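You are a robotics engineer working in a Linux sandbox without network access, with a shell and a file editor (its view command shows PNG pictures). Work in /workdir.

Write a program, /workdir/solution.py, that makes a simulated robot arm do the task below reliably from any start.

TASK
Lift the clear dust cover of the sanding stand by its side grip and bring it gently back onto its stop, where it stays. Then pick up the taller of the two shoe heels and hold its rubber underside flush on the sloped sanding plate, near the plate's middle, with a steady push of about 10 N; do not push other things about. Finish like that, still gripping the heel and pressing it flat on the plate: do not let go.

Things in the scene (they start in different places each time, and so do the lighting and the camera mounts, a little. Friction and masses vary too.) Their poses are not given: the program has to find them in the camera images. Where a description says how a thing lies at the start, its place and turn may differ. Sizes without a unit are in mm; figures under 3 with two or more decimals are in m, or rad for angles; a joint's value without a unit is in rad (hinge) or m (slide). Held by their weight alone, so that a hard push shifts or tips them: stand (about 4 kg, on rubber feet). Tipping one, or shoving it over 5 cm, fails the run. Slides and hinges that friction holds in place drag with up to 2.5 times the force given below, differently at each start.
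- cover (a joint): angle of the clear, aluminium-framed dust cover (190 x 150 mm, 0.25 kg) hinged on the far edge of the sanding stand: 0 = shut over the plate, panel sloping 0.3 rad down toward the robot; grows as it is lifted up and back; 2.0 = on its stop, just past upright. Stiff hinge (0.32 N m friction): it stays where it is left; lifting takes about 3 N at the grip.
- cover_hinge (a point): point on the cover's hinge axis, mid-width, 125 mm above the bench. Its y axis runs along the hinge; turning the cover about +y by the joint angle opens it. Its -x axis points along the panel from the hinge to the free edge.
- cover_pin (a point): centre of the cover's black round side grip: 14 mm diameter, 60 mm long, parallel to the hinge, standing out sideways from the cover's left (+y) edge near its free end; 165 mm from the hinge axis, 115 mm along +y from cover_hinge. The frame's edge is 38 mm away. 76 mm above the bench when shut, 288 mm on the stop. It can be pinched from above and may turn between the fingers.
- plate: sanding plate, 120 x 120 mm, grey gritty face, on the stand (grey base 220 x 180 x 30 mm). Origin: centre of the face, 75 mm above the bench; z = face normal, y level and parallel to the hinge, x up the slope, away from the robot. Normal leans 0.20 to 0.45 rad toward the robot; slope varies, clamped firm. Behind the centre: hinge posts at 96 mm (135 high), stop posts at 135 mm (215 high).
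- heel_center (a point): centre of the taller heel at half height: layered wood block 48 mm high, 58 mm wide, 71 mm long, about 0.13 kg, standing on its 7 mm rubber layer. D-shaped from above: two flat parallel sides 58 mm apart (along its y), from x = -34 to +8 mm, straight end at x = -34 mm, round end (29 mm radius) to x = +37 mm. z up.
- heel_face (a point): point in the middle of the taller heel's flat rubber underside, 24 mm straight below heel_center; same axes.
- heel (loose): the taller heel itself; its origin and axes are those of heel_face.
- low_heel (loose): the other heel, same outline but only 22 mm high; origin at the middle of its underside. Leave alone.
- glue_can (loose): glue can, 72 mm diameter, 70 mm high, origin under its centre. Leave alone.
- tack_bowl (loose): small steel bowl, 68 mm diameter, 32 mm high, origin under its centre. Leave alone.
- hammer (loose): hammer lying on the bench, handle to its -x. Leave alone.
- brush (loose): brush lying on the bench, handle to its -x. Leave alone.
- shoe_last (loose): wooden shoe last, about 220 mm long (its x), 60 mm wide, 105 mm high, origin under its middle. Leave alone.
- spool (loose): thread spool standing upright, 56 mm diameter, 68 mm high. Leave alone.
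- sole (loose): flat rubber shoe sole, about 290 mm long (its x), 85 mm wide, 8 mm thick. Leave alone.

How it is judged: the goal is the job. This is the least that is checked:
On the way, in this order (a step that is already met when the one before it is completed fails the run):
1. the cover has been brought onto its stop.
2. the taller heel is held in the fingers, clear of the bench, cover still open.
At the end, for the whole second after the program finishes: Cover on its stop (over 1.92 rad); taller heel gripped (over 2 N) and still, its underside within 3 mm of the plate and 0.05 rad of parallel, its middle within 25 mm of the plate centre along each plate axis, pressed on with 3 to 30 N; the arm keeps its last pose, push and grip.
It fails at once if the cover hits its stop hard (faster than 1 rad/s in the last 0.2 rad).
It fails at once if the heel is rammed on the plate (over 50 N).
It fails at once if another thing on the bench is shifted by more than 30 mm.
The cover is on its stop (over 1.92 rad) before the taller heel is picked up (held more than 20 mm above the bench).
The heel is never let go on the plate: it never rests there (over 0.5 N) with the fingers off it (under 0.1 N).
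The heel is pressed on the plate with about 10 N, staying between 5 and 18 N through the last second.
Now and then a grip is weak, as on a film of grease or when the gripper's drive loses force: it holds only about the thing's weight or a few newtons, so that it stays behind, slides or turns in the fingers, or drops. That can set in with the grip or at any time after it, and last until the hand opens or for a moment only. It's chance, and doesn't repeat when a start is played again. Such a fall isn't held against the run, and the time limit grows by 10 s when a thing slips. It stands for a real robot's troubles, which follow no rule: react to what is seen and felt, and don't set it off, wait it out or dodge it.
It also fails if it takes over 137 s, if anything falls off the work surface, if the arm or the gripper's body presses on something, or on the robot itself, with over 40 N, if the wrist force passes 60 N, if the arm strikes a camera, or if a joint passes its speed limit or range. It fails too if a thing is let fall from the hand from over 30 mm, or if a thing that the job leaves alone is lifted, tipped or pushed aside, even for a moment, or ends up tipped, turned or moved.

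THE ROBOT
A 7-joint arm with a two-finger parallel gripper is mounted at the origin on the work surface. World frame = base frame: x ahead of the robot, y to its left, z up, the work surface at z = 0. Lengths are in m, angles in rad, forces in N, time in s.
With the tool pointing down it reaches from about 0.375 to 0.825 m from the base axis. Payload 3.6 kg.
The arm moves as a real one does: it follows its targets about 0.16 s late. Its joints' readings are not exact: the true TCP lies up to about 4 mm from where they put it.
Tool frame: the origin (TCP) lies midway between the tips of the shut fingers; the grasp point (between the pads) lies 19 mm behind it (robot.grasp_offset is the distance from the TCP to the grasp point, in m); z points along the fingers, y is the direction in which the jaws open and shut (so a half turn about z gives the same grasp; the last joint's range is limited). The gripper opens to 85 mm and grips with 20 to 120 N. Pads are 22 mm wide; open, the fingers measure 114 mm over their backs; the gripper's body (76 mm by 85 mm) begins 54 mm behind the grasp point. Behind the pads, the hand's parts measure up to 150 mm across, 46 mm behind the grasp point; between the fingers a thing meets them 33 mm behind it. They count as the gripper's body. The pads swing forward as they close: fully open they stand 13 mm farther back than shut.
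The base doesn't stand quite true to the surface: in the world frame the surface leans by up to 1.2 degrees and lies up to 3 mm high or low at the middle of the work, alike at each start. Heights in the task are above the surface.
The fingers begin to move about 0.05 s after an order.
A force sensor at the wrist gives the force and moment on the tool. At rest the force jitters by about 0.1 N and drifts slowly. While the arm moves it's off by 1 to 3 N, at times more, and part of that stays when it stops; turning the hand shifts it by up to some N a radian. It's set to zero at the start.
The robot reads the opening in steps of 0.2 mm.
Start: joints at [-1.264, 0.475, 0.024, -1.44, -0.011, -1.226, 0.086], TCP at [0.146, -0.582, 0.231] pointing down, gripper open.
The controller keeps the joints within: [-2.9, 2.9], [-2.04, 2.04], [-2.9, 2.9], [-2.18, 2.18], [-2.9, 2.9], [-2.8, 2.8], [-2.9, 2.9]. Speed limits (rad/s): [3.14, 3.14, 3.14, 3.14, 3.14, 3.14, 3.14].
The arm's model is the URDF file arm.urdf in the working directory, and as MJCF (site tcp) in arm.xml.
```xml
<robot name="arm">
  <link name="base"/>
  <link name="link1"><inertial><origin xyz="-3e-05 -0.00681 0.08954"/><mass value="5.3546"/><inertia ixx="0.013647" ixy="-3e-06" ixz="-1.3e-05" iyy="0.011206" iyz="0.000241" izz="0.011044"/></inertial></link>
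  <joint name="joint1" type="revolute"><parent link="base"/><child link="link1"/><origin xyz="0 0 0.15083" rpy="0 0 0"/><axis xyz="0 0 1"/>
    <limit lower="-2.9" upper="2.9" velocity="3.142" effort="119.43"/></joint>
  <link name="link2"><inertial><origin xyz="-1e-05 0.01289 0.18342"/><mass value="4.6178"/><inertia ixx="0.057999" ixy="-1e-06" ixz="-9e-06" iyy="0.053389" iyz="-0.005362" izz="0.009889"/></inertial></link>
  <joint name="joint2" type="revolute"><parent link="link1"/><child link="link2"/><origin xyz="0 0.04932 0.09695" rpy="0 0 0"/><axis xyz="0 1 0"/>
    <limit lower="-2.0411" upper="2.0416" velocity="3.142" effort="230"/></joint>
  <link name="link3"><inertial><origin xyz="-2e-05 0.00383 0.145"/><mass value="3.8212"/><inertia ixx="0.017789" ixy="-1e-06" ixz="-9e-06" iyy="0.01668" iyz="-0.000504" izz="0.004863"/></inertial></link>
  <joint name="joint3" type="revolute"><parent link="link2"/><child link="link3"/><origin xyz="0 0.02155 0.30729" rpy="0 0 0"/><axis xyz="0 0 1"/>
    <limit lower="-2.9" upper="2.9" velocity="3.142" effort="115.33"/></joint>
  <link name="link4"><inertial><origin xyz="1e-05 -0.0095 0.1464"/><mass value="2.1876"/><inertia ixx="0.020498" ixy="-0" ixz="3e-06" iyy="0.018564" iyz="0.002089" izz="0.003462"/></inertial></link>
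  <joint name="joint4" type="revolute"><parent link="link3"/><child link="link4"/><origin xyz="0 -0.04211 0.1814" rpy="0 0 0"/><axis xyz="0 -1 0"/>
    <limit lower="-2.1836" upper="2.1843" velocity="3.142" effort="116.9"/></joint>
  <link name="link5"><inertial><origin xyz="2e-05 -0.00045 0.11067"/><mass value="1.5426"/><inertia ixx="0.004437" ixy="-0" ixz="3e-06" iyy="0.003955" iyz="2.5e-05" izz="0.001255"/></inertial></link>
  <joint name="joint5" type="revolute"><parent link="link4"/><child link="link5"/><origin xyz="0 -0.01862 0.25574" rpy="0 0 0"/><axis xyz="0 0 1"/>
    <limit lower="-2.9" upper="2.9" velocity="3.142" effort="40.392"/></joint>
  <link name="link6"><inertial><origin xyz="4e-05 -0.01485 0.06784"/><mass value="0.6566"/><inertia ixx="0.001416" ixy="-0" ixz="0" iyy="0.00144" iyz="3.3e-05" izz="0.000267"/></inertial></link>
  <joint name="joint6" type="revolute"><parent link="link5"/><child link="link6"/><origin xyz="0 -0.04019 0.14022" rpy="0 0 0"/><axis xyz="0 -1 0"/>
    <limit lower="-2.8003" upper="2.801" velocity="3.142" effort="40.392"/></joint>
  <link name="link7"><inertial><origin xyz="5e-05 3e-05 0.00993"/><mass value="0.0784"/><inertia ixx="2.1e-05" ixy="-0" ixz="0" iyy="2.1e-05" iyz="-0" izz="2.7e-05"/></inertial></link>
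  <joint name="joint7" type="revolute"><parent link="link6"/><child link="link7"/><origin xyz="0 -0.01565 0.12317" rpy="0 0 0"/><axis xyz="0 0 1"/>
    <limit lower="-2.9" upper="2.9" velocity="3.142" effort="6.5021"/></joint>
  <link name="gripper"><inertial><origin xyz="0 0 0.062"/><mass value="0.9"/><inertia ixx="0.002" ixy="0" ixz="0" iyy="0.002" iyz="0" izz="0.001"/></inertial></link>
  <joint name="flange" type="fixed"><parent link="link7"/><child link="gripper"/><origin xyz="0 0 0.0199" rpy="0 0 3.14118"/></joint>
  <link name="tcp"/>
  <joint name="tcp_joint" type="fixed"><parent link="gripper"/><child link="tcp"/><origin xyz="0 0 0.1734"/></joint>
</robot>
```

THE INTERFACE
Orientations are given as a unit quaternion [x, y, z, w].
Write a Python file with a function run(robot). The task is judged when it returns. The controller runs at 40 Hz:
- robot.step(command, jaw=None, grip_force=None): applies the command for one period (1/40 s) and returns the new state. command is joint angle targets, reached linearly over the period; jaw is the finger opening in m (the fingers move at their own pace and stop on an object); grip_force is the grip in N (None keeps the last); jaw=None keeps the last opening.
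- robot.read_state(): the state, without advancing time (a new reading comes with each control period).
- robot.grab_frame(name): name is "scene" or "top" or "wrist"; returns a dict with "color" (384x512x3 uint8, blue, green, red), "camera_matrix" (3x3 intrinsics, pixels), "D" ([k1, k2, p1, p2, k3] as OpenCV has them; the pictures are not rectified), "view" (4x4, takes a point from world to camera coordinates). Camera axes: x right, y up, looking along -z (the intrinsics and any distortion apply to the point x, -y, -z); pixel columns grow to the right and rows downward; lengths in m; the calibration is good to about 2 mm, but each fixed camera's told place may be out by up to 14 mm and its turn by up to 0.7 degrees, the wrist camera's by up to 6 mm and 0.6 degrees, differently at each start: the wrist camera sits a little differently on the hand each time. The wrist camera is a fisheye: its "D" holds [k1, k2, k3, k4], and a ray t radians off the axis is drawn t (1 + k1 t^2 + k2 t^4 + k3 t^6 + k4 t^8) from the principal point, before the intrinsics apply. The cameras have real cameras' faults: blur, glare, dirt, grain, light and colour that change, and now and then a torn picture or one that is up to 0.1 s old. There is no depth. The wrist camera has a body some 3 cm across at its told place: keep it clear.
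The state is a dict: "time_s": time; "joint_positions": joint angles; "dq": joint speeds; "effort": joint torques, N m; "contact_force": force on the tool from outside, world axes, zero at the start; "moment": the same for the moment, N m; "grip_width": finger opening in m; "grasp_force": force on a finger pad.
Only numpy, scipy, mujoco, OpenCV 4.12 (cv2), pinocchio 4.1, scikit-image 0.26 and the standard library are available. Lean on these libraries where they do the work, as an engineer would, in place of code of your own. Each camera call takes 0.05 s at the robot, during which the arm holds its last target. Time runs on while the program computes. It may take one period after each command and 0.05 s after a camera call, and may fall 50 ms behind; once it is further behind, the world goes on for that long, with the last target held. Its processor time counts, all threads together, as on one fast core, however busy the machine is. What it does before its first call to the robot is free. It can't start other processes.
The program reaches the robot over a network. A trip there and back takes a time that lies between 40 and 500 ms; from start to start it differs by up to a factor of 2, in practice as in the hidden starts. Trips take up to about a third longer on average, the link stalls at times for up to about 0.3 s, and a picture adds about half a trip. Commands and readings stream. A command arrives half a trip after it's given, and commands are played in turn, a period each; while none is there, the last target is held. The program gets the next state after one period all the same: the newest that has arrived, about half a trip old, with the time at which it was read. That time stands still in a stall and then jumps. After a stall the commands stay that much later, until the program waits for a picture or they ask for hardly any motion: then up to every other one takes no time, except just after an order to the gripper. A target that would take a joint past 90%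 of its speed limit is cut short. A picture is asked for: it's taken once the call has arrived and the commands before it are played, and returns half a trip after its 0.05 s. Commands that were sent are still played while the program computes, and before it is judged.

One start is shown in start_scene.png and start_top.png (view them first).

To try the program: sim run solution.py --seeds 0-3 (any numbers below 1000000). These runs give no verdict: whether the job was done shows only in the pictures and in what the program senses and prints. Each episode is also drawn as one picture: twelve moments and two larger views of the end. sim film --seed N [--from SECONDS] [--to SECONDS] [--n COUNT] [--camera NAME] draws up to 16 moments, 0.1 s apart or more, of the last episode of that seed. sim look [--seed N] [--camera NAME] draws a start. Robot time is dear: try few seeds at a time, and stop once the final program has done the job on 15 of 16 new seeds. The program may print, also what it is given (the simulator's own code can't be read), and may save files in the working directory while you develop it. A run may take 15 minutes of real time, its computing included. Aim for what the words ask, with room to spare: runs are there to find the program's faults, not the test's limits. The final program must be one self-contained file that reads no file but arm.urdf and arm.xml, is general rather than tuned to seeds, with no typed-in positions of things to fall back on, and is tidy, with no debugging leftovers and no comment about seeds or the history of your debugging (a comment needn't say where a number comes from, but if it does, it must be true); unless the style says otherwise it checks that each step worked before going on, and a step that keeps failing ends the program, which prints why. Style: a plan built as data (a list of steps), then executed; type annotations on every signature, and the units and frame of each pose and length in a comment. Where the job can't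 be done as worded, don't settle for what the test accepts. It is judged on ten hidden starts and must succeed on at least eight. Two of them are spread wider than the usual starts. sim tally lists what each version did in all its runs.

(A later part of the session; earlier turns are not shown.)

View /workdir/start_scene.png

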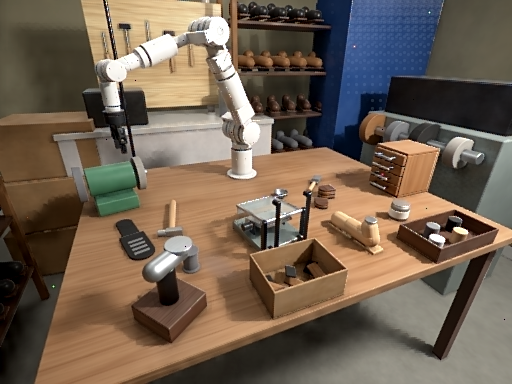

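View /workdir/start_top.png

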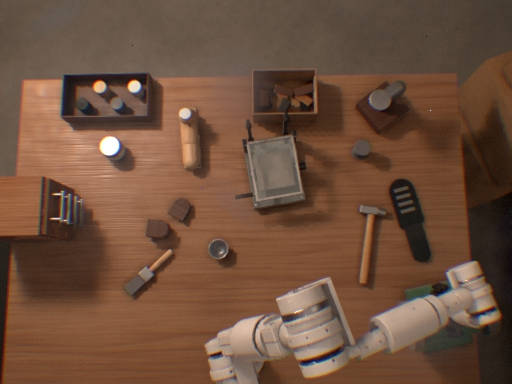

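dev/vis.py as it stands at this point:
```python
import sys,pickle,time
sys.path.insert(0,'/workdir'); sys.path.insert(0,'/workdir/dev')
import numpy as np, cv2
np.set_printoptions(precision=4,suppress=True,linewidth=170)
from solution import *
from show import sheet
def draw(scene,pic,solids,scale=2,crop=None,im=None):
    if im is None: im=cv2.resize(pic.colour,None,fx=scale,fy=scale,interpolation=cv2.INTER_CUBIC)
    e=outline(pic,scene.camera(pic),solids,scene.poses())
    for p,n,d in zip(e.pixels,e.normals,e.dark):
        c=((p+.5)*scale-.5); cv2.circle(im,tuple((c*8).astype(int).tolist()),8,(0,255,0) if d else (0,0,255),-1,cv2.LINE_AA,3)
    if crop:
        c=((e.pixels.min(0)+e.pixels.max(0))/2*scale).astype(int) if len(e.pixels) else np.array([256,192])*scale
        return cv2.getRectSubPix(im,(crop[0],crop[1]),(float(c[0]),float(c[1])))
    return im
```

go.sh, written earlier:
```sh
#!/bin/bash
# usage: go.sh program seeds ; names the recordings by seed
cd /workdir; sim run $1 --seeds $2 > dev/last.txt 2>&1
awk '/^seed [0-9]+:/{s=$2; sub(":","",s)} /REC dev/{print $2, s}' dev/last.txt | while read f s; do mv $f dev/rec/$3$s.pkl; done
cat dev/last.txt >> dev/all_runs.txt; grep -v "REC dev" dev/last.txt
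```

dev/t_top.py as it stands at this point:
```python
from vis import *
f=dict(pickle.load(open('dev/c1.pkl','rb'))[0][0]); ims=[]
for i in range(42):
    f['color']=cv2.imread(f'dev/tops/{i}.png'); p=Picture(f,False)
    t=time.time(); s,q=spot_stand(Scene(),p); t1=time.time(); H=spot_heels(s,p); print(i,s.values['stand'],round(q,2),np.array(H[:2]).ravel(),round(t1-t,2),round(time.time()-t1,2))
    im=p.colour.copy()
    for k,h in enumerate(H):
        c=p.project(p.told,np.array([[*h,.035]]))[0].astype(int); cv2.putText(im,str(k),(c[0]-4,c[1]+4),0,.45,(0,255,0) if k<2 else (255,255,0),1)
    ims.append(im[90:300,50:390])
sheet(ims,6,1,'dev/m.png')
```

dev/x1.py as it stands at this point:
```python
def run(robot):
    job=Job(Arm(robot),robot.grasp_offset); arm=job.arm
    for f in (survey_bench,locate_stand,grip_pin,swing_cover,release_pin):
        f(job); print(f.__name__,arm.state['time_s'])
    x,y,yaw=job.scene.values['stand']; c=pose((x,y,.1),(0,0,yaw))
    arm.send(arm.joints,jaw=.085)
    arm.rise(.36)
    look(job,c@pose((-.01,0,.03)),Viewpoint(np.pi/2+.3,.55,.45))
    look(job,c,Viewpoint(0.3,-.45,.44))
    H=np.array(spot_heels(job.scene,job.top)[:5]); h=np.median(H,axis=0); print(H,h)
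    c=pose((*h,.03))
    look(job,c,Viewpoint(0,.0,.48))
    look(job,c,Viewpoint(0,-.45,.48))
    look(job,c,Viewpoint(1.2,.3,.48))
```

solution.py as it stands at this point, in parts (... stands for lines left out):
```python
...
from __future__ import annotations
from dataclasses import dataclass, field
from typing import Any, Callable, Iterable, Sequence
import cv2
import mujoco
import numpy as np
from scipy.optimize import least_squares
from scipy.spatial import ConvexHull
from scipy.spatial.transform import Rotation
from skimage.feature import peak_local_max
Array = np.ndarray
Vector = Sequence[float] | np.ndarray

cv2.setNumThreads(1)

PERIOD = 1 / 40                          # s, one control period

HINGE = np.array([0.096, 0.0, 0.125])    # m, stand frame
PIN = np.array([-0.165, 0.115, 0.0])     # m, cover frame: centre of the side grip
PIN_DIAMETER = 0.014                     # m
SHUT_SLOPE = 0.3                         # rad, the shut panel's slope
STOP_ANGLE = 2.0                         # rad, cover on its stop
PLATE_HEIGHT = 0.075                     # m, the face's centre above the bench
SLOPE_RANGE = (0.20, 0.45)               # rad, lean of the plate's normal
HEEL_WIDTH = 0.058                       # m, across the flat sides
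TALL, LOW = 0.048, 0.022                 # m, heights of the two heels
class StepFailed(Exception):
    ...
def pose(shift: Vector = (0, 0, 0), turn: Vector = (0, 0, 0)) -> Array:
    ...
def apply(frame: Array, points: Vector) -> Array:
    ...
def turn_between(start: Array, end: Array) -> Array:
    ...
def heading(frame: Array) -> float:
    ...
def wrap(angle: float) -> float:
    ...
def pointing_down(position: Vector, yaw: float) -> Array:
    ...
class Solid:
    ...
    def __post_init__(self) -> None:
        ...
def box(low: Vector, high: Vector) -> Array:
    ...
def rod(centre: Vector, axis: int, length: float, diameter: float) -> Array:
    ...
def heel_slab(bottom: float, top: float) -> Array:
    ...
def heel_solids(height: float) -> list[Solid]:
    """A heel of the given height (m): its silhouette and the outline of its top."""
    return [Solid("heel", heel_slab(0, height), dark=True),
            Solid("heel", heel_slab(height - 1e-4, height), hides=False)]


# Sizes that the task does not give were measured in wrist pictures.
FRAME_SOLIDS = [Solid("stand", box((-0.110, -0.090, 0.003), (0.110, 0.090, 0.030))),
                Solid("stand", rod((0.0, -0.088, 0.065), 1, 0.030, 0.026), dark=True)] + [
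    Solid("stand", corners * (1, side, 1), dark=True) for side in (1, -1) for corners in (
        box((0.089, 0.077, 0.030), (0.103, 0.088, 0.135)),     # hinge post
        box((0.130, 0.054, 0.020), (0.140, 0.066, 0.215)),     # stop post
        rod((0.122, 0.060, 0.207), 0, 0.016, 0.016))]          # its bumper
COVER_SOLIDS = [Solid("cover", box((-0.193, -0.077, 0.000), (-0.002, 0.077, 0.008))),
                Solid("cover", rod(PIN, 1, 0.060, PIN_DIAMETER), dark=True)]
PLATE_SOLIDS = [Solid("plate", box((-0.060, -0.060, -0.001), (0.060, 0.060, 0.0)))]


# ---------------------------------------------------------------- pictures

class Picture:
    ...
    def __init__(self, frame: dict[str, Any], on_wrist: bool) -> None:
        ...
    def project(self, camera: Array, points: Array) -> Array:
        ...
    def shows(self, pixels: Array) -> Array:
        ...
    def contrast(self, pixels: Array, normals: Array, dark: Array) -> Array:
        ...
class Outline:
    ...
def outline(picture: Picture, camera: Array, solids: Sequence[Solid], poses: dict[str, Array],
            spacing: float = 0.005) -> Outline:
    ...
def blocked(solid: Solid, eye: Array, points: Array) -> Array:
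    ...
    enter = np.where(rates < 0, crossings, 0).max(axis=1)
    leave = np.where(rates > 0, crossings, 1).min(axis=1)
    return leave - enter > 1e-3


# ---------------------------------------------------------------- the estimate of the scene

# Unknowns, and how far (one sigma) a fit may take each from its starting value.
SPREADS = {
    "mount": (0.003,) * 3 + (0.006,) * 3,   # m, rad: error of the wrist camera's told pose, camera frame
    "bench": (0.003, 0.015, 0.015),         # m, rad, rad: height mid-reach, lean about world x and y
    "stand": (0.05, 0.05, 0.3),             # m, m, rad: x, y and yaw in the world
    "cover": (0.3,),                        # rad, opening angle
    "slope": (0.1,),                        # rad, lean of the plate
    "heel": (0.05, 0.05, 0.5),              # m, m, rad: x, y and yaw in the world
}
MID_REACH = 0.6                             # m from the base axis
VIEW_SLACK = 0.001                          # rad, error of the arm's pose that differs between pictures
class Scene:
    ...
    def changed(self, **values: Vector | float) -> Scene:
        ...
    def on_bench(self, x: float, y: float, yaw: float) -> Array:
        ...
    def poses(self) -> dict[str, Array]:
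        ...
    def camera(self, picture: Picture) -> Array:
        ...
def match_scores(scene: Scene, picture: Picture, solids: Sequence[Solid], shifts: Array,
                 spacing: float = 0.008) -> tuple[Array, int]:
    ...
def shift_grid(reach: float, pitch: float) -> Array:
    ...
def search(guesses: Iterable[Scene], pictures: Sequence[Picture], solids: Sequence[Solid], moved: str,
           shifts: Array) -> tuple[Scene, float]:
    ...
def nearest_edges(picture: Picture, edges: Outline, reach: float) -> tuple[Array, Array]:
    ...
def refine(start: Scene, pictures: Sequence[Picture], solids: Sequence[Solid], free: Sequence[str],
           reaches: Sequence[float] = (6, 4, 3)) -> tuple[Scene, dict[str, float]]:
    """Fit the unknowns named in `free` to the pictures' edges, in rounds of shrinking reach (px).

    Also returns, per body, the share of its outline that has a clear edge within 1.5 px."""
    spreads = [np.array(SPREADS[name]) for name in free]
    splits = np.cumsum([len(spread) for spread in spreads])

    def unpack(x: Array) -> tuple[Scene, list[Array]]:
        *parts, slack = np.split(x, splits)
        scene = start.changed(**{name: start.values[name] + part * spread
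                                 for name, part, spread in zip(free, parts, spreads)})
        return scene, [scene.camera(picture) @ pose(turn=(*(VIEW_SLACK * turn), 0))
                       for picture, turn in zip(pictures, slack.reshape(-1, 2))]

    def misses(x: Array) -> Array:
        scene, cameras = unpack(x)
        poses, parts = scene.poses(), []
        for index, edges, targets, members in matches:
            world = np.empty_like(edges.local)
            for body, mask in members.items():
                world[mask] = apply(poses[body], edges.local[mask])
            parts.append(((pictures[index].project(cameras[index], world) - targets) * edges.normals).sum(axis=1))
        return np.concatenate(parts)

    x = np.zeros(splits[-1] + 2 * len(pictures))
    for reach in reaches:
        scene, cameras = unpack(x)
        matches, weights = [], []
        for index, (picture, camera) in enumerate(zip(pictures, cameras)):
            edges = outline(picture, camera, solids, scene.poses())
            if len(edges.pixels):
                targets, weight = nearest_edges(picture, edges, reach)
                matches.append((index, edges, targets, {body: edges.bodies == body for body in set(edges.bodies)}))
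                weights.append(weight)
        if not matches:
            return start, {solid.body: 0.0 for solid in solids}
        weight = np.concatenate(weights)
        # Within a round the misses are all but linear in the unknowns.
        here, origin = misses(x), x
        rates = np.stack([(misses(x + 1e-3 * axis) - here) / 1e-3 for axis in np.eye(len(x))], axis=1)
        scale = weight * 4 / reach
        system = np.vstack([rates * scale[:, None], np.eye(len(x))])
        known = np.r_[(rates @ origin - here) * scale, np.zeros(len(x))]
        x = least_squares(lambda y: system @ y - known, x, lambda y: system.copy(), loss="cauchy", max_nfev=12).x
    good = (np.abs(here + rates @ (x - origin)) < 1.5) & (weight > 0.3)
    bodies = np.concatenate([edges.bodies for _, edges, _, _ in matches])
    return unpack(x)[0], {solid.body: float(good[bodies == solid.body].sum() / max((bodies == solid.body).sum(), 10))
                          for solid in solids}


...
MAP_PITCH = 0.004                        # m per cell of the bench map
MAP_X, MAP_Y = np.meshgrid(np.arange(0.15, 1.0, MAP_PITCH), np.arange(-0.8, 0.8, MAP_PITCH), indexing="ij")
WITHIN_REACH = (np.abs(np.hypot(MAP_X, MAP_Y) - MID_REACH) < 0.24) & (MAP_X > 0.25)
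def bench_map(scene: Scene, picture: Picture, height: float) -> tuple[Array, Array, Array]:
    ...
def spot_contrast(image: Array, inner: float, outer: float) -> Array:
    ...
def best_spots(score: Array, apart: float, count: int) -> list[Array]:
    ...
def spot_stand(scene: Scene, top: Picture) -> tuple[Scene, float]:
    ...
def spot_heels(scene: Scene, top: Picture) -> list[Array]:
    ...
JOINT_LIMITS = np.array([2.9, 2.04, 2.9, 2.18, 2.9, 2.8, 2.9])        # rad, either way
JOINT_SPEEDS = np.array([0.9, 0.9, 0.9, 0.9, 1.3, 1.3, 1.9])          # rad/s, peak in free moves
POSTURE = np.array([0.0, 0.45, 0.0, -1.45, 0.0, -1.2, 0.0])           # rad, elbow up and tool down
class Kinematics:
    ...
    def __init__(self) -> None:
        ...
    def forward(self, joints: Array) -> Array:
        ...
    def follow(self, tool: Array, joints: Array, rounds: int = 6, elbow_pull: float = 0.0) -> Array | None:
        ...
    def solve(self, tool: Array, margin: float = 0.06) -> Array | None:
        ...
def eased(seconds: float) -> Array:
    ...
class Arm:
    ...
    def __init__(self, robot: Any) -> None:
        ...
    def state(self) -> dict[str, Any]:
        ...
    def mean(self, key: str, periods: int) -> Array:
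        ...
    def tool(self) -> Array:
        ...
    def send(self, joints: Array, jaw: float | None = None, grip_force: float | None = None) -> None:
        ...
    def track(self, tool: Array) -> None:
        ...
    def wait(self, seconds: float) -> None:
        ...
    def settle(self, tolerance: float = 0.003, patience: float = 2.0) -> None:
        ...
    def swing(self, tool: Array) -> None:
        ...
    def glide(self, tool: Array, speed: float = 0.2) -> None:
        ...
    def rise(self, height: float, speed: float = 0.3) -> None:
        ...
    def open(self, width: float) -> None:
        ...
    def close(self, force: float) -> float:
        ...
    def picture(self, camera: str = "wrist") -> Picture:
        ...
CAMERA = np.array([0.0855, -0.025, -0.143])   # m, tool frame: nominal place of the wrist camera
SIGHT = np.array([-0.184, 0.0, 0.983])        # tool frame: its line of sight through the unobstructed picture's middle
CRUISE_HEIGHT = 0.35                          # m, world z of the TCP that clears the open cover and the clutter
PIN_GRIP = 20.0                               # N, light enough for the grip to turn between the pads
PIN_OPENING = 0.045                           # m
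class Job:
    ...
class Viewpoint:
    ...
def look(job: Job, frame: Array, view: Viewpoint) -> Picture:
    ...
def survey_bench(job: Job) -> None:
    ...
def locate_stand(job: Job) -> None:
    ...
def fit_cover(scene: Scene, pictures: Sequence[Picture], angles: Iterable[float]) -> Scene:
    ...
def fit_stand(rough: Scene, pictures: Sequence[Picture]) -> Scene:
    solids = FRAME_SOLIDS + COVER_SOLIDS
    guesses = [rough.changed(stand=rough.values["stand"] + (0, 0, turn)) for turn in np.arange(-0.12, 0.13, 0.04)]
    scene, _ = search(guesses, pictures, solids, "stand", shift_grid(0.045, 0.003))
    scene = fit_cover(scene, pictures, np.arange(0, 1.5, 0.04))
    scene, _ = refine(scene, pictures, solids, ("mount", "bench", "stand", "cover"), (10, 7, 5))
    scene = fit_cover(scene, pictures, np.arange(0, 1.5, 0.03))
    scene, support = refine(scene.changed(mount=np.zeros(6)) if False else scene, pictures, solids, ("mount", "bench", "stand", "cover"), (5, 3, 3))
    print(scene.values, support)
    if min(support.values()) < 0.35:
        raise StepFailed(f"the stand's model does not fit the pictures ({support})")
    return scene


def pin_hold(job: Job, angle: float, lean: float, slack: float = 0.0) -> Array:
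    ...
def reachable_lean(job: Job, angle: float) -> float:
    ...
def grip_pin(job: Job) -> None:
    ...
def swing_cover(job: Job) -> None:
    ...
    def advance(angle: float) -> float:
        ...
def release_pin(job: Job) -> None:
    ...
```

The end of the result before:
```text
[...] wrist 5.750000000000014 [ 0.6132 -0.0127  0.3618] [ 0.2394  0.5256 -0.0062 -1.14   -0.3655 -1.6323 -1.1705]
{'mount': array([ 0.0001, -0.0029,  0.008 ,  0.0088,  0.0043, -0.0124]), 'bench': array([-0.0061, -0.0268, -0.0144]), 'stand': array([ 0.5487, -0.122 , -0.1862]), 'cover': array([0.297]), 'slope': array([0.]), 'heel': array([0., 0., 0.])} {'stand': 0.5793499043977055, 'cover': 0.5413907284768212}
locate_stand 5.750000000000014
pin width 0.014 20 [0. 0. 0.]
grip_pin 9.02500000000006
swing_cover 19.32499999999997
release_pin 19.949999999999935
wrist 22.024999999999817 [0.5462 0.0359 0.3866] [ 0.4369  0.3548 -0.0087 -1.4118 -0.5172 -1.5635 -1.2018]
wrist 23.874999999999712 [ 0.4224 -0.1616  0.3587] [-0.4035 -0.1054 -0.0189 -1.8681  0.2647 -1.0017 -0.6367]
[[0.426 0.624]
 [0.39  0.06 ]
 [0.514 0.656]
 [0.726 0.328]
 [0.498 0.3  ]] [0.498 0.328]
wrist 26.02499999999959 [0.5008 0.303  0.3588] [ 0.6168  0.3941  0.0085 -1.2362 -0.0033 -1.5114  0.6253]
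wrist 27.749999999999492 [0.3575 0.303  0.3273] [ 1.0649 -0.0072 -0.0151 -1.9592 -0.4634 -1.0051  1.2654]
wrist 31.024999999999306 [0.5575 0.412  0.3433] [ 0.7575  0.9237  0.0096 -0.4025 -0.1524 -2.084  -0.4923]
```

```bash
cd /workdir && python3 - <<'E'
s=open('src/b_vision.py').read()
s=s.replace('''    splits = np.cumsum([len(spread) for spread in spreads])
''','''    splits = np.cumsum([len(spread) for spread in spreads])
    expected = {name: start.values[name] * (name not in ("mount", "bench")) for name in free}
''')
s=s.replace("{name: start.values[name] + part * spread","{name: expected[name] + part * spread")
s=s.replace("    x = np.zeros(splits[-1] + 2 * len(pictures))\n","""    x = np.concatenate([(start.values[name] - expected[name]) / spread for name, spread in zip(free, spreads)]
                       + [np.zeros(2 * len(pictures))])
""")
s=s.replace("# Unknowns, and how far (one sigma) a fit may take each from its starting value.","# Unknowns, and how far (one sigma) each may lie from zero (mount, bench) or from its first guess (the rest).")
open('src/b_vision.py','w').write(s)
s=open('src/e_job.py').read()
s=s.replace("scene.changed(mount=np.zeros(6)) if False else scene","scene")
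open('src/e_job.py','w').write(s)
E
cat src/*.py > solution.py
cat > dev/calib.py <<'E'
from vis import *
import solution as S
def calib(s,P,solids,free):
    """each solid's bounding box is set free; returns fitted low/high corners"""
    new=[Solid(f'{o.body}{i}',o.corners,o.dark,o.hides,o.tracked) for i,o in enumerate(solids)]
    names=[f'b{i}' for i in range(len(solids))]
    for n,o in zip(names,solids):
        sp=np.full(6,.002)
        if np.ptp(o.corners,axis=0)[2]<.002: sp[[2,5]]=1e-5
        S.SPREADS[n]=tuple(sp)
    orig=Scene.poses
    def poses(self):
        p=orig(self)
        for i,o in enumerate(solids):
            lo,hi=o.corners.min(0),o.corners.max(0); d=self.values[f'b{i}']; A=np.eye(4)
            k=(hi+d[3:]-lo-d[:3])/(hi-lo); A[:3,:3]=np.diag(k); A[:3,3]=lo+d[:3]-k*lo; p[f'{o.body}{i}']=p[o.body]@A
        return p
    Scene.poses=poses
    s=s.changed(**{n:np.zeros(6) for n in names})
    s,q=refine(s,P,new,list(free)+names,(5,4,3,3))
    Scene.poses=orig
    for n in names: del S.SPREADS[n]
    return s,np.array([np.r_[o.corners.min(0),o.corners.max(0)]+s.values[n] for n,o in zip(names,solids)])*1000,q
if __name__=='__main__':
    fr=pickle.load(open('dev/c1.pkl','rb'))[0]
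    P=[Picture(f,True) for f in fr[2:9]]
    s=Scene().changed(stand=(.548,-.1175,-.2),cover=.3,slope=.3); so=FRAME_SOLIDS+COVER_SOLIDS
    s,q=refine(s,P,so,['mount','bench','stand','cover'],(8,6,4,3)); print(s,q)
    s2,B,q=calib(s,P,so,['mount','bench','stand','cover']); print({k:v for k,v in s2.values.items() if len(k)>2}); print(B.round(1)); print(np.array(list(q.values())))
E
python3 dev/calib.py
```

```text
Scene(values={'mount': array([-0.0001, -0.0002, -0.0013,  0.0054,  0.0024,  0.009 ]), 'bench': array([ 0.006 , -0.0135, -0.009 ]), 'stand': array([ 0.549 , -0.1183, -0.2097]), 'cover': array([0.2906]), 'slope': array([0.3]), 'heel': array([0., 0., 0.])}) {'stand': 0.5903225806451613, 'cover': 0.571972581873572}
{'mount': array([-0.0029, -0.0021,  0.0012,  0.0042,  0.0107, -0.0011]), 'bench': array([ 0.0003, -0.0152, -0.0052]), 'stand': array([ 0.5503, -0.1194, -0.1995]), 'cover': array([0.2736]), 'slope': array([0.3]), 'heel': array([0., 0., 0.])}
[[-110.1  -89.2    7.2  109.1   91.4   30.2]
 [ -12.4 -105.3   57.2   12.7  -62.9   78.7]
 [  88.4   76.5   31.4  103.7   87.5  135.1]
 [ 131.2   55.9    9.9  139.3   64.8  215.2]
 [ 116.    52.   197.9  128.8   68.1  214. ]
 [  90.3  -89.    30.2  103.8  -75.7  135.1]
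 [ 131.2  -64.4   10.   139.6  -55.2  215.1]
 [ 116.4  -68.1  197.3  129.7  -51.5  213.5]
 [-196.9  -77.8    4.1   -2.7   78.7    7.4]
 [-177.    84.7   -3.8 -165.   142.     6.3]]
[0.8483 0.7961 0.7592 0.8802 0.7312 0.6829 0.8551 0.7872 0.8337 0.9236]
```

```bash
cd /workdir && python3 - <<'E'
s=open('src/b_vision.py').read()
s=s.replace("box((-0.193, -0.077, 0.000), (-0.002, 0.077, 0.008))","box((-0.191, -0.078, -0.001), (0.003, 0.078, 0.005))")
s=s.replace("box((0.089, 0.077, 0.030), (0.103, 0.088, 0.135))","box((0.089, 0.076, 0.030), (0.103, 0.088, 0.135))")
s=s.replace("box((0.130, 0.054, 0.020), (0.140, 0.066, 0.215))","box((0.130, 0.055, 0.010), (0.140, 0.065, 0.215))")
s=s.replace("rod((0.122, 0.060, 0.207), 0, 0.016, 0.016)","rod((0.123, 0.060, 0.206), 0, 0.014, 0.016)")
s=s.replace("rod((0.0, -0.088, 0.065), 1, 0.030, 0.026)","rod((0.0, -0.090, 0.068), 1, 0.030, 0.024)")
s=s.replace("(-0.110, -0.090, 0.003)","(-0.110, -0.090, 0.006)")
open('src/b_vision.py','w').write(s)
E
sed -i 's/HINGE = np.array(\[0.096/HINGE = np.array([0.090/' src/a_head.py; cat src/*.py > solution.py; python3 dev/calib.py; sed -i 's/Viewpoint(1.2,.3,.48)/Viewpoint(-1.0,.3,.48)/' dev/x1.py; cat solution.py dev/x1.py dev/rec.py > dev/prog.py; dev/go.sh dev/prog.py 1-2 a
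```

```text
Scene(values={'mount': array([-0.0016, -0.002 ,  0.0018,  0.0045,  0.0077,  0.0012]), 'bench': array([ 0.0006, -0.0137, -0.0073]), 'stand': array([ 0.5504, -0.1192, -0.2023]), 'cover': array([0.2855]), 'slope': array([0.3]), 'heel': array([0., 0., 0.])}) {'stand': 0.7878523684975298, 'cover': 0.7398932112890922}
{'mount': array([-0.0028, -0.0023,  0.001 ,  0.0038,  0.0106, -0.001 ]), 'bench': array([ 0.0006, -0.0152, -0.005 ]), 'stand': array([ 0.5504, -0.1192, -0.1996]), 'cover': array([0.2725]), 'slope': array([0.3]), 'heel': array([0., 0., 0.])}
[[-110.2  -89.4    7.1  109.    91.3   29.9]
 [ -12.5 -105.4   56.6   12.6  -68.6   79.5]
 [  88.2   76.3   31.3  103.6   87.4  134.7]
 [ 131.1   55.7    9.8  139.2   64.6  214.9]
 [ 116.    51.9  197.9  128.7   68.1  213.1]
 [  90.2  -89.2   30.   103.7  -75.8  135. ]
 [ 131.1  -64.7    9.6  139.6  -55.4  214.8]
 [ 116.4  -68.4  197.1  129.6  -51.7  213.3]
 [-191.1  -78.1    3.9    3.2   78.6    6.9]
 [-171.1   84.6   -3.9 -159.1  141.9    5.9]]
[0.8449 0.7616 0.7532 0.8871 0.7484 0.7034 0.8568 0.7591 0.841  0.9165]
seed 1: ran (47.13 s, 1.42 s of it while the program computed)
  peaks (forces smoothed over 0.04 s; joint_speed as a share of its limit): {'wrist_N': 21.98, 'joint_speed': 0.46}
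  printed:
    survey_bench 0.0
    {'mount': array([ 0.006 , -0.0054, -0.0016, -0.0034, -0.0012,  0.0034]), 'bench': array([-0.0024, -0.0069, -0.0036]), 'stand': array([ 0.5908, -0.0342,  0.1692]), 'cover': array([0.1427]), 'slope': array([0.]), 'heel': array([0., 0., 0.])} {'stand': 0.6737242128121607, 'cover': 0.7161716171617162}
    locate_stand 10.4833
    pin width 0.013182 22.03323930501938 [-1.9683  0.0002  1.0933]
    grip_pin 16.6667
    [16.6917  0.1427  0.1422 -1.7242  1.4227  0.      0.0132 22.0328]
    [16.9917  0.1449  0.1421 -1.7333  1.5044  0.      0.0132 22.0327]
    [17.2917  0.1574  0.1421 -1.7533  1.3752  0.      0.0132 22.0328]
    [17.6     0.1866  0.1422 -1.796   1.4546  0.      0.0132 22.0329]
    [17.8917  0.2368  0.1423 -0.1128  0.0806  0.      0.0132 21.9362]
    [18.2     0.3097  0.166   2.5827 -6.0289 -0.      0.0132 21.4331]
    [18.5     0.4051  0.2142  0.0144 -6.8011 -0.      0.0132 21.2425]
    [18.7833  0.5213  0.2798  0.1527 -6.458  -0.      0.0132 21.0471]
    [19.1     0.655   0.3671 -3.9084 -6.9934  0.      0.013  20.8204]
    [19.4     0.802   0.474  -5.4832 -7.0737  0.0002  0.013  20.6349]
    [19.7     0.9573  0.5978 -8.597  -6.8641  0.0005  0.013  20.4682]
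    [20.      1.1154  0.7442 -7.284  -7.0816  0.0008  0.013  20.3236]
    [20.3     1.2707  0.8934 -7.3809 -6.9207  0.0011  0.013  20.3667]
    [20.5917  1.4177  1.0702 -7.0798 -6.3748  0.0014  0.013  20.0726]
    [ 20.9      1.5514   1.2209 -12.0252  -7.4334   0.0019   0.013   20.3312]
    [ 21.1917   1.6676   1.3664 -17.1201  -7.4963   0.0026   0.013   20.8782]
    [ 21.4667   1.7631   1.4971 -18.3408  -6.6592   0.0037   0.013   20.5311]
    [ 21.8      1.836    1.6317 -13.0813  -6.0157   0.0044   0.013   20.5366]
    [22.1     1.8861  1.7347 -9.8215 -5.8891  0.005   0.013  20.1   ]
    [22.4     1.9154  1.8105 -7.9013 -5.7172  0.0054  0.013  19.8132]
    [22.675   1.9278  1.8628 -7.117  -5.7175  0.0057  0.013  19.658 ]
    [22.9917  1.93    1.9015 -5.9764 -5.0581  0.006   0.013  19.6436]
    [23.2667  1.9375  1.9178 -5.5976 -5.253   0.0062  0.013  19.4961]
    [23.5917  1.9465  1.9229 -4.2777 -5.2196  0.0064  0.013  19.447 ]
    [23.9083  1.9555  1.9275 -3.6006 -5.2259  0.0065  0.013  19.4948]
    [24.2     1.9645  1.9364 -3.1232 -5.2431  0.0066  0.013  19.5319]
    [24.5     1.9735  1.9446 -2.8706 -5.2242  0.0066  0.013  19.5223]
    [24.8     1.9825  1.9526 -2.8103 -5.0602  0.0067  0.013  19.5096]
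    [25.1     1.9915  1.9621 -2.8666 -5.0019  0.0067  0.013  19.5278]
    [25.4     2.0005  1.9707 -2.878  -5.0943  0.0068  0.013  19.5774]
    [25.6917  2.0095  1.9795 -2.8566 -4.894   0.0068  0.013  19.5257]
    [26.      2.0185  1.9909 -5.1764 -4.7783  0.0069  0.013  19.9402]
    [26.3     2.0275  2.0014 -6.473  -4.8249  0.0072  0.013  19.9435]
    [26.5833  2.0357  2.0055 -7.3497 -8.7233  0.0075  0.013  20.1717]
    [ 26.9      2.0215   2.0084  -8.1222 -13.4574   0.0078   0.013   20.4433]
    swing_cover 26.9583
    release_pin 28.35
    [[ 0.494  0.372]
     [ 0.794 -0.056]
     [ 0.494  0.272]
     [ 0.618  0.44 ]
     [ 0.59   0.252]] [0.59  0.272]
seed 2: ran (47.0 s, 1.55 s of it while the program computed)
  peaks (forces smoothed over 0.04 s; joint_speed as a share of its limit): {'wrist_N': 31.52, 'joint_speed': 0.47}
  printed:
    survey_bench 0.0
    {'mount': array([ 0.0002, -0.0025, -0.0046, -0.0007, -0.0025, -0.0083]), 'bench': array([ 0.0042, -0.0097, -0.0057]), 'stand': array([ 0.4459, -0.2963, -0.1709]), 'cover': array([0.2258]), 'slope': array([0.]), 'heel': array([0., 0., 0.])} {'stand': 0.7205555555555555, 'cover': 0.8971807628524047}
    locate_stand 9.4833
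    pin width 0.013012999999999999 22.314302623271942 [ 2.4263 -0.7448  0.1498]
    grip_pin 15.4083
    [15.4333  0.2258  0.2255  2.0984  0.1472 -0.      0.013  22.2918]
    [15.7333  0.2281  0.2257  5.5313 -2.3909 -0.0002  0.013  22.1564]
    [16.05    0.2412  0.2256  5.4184 -2.3564 -0.0004  0.013  22.1563]
    [16.3417  0.272   0.2257  6.4466 -3.2092 -0.0006  0.013  22.0795]
    [16.6333  0.3245  0.2275 10.3066 -5.8966 -0.001   0.013  21.9696]
    [16.9333  0.4004  0.2485 10.8818 -6.3765 -0.0015  0.013  21.8962]
    [17.25    0.4991  0.293   9.4303 -8.1471 -0.002   0.013  21.7538]
    [17.55    0.6185  0.3607  8.9949 -8.5894 -0.0024  0.013  21.8901]
    [17.85    0.7548  0.4451  7.2106 -8.2602 -0.0028  0.013  21.5421]
    [18.1417  0.9032  0.5627  2.4596 -7.6994 -0.003   0.013  21.1426]
    [18.4417  1.0583  0.7043 -6.783  -7.7905 -0.0029  0.013  21.2145]
    [18.7417  1.2142  0.8501 -8.7016 -7.3519 -0.0025  0.013  21.0828]
    [18.9667  1.3648  0.978  -9.8041 -8.2703 -0.0021  0.013  21.046 ]
    [ 19.35     1.5046   1.1679 -11.8552  -7.7937  -0.0015   0.013   21.2246]
    [ 19.65     1.6286   1.2413 -15.1578  -8.5367  -0.0008   0.013   21.4924]
    [ 19.95     1.7328   1.3973 -27.1686  -9.6874   0.0004   0.013   22.4139]
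    [ 20.25     1.8145   1.5392 -24.6968  -8.0475   0.0019   0.013   22.1489]
    [ 20.5333   1.8728   1.654  -18.0183  -7.8004   0.003    0.013   21.8134]
    [ 20.85     1.9087   1.7525 -12.6027  -7.5745   0.0037   0.013   21.0967]
    [21.15    1.9257  1.824  -7.6208 -6.735   0.0042  0.013  21.197 ]
    [21.45    1.9299  1.873  -6.2649 -6.7916  0.0045  0.013  20.7118]
    [21.7417  1.9352  1.9007 -5.1315 -6.7861  0.0047  0.013  20.5096]
    [22.05    1.9443  1.9121 -3.566  -6.3406  0.0048  0.013  20.4429]
    [22.35    1.9533  1.9176 -2.3628 -6.2312  0.0049  0.013  20.3348]
    [22.65    1.9623  1.9261 -1.97   -6.2279  0.0049  0.013  20.3082]
    [22.9333  1.9713  1.9345 -2.2382 -6.4411  0.0049  0.013  20.2301]
    [23.2333  1.9803  1.944  -2.5413 -6.1018  0.0049  0.013  20.2765]
    [23.5417  1.9893  1.9533 -3.0759 -6.5512  0.005   0.013  20.3055]
    [23.85    1.9983  1.9623 -3.3442 -6.4577  0.0051  0.013  20.3097]
    [24.15    2.0073  1.9715 -3.4611 -6.1569  0.0051  0.013  20.2915]
    [24.4333  2.0163  1.9802 -3.2322 -6.0197  0.0052  0.013  20.271 ]
    [24.7417  2.0253  1.9891 -3.4156 -6.1268  0.0053  0.013  20.2484]
    [25.0333  2.0343  1.9978 -3.2816 -6.2498  0.0054  0.013  20.2312]
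    [25.35    2.0433  2.0069 -2.8724 -6.0929  0.0055  0.013  20.1971]
    [25.65    2.0477  2.0156 -3.1403 -6.3561  0.0055  0.013  20.1654]
    [ 25.9417   2.0343   2.0186  -5.0386 -10.6641   0.0057   0.013   20.5185]
    swing_cover 25.9417
    release_pin 27.275
    [[ 0.35  -0.684]
     [ 0.698  0.36 ]
     [ 0.514  0.648]
     [ 0.462  0.196]
     [ 0.514  0.364]] [0.514 0.36 ]
seed 1 drawn, picture: /workdir/pics/film_5_1.png
seed 2 drawn, picture: /workdir/pics/film_5_2.png
2 run
```

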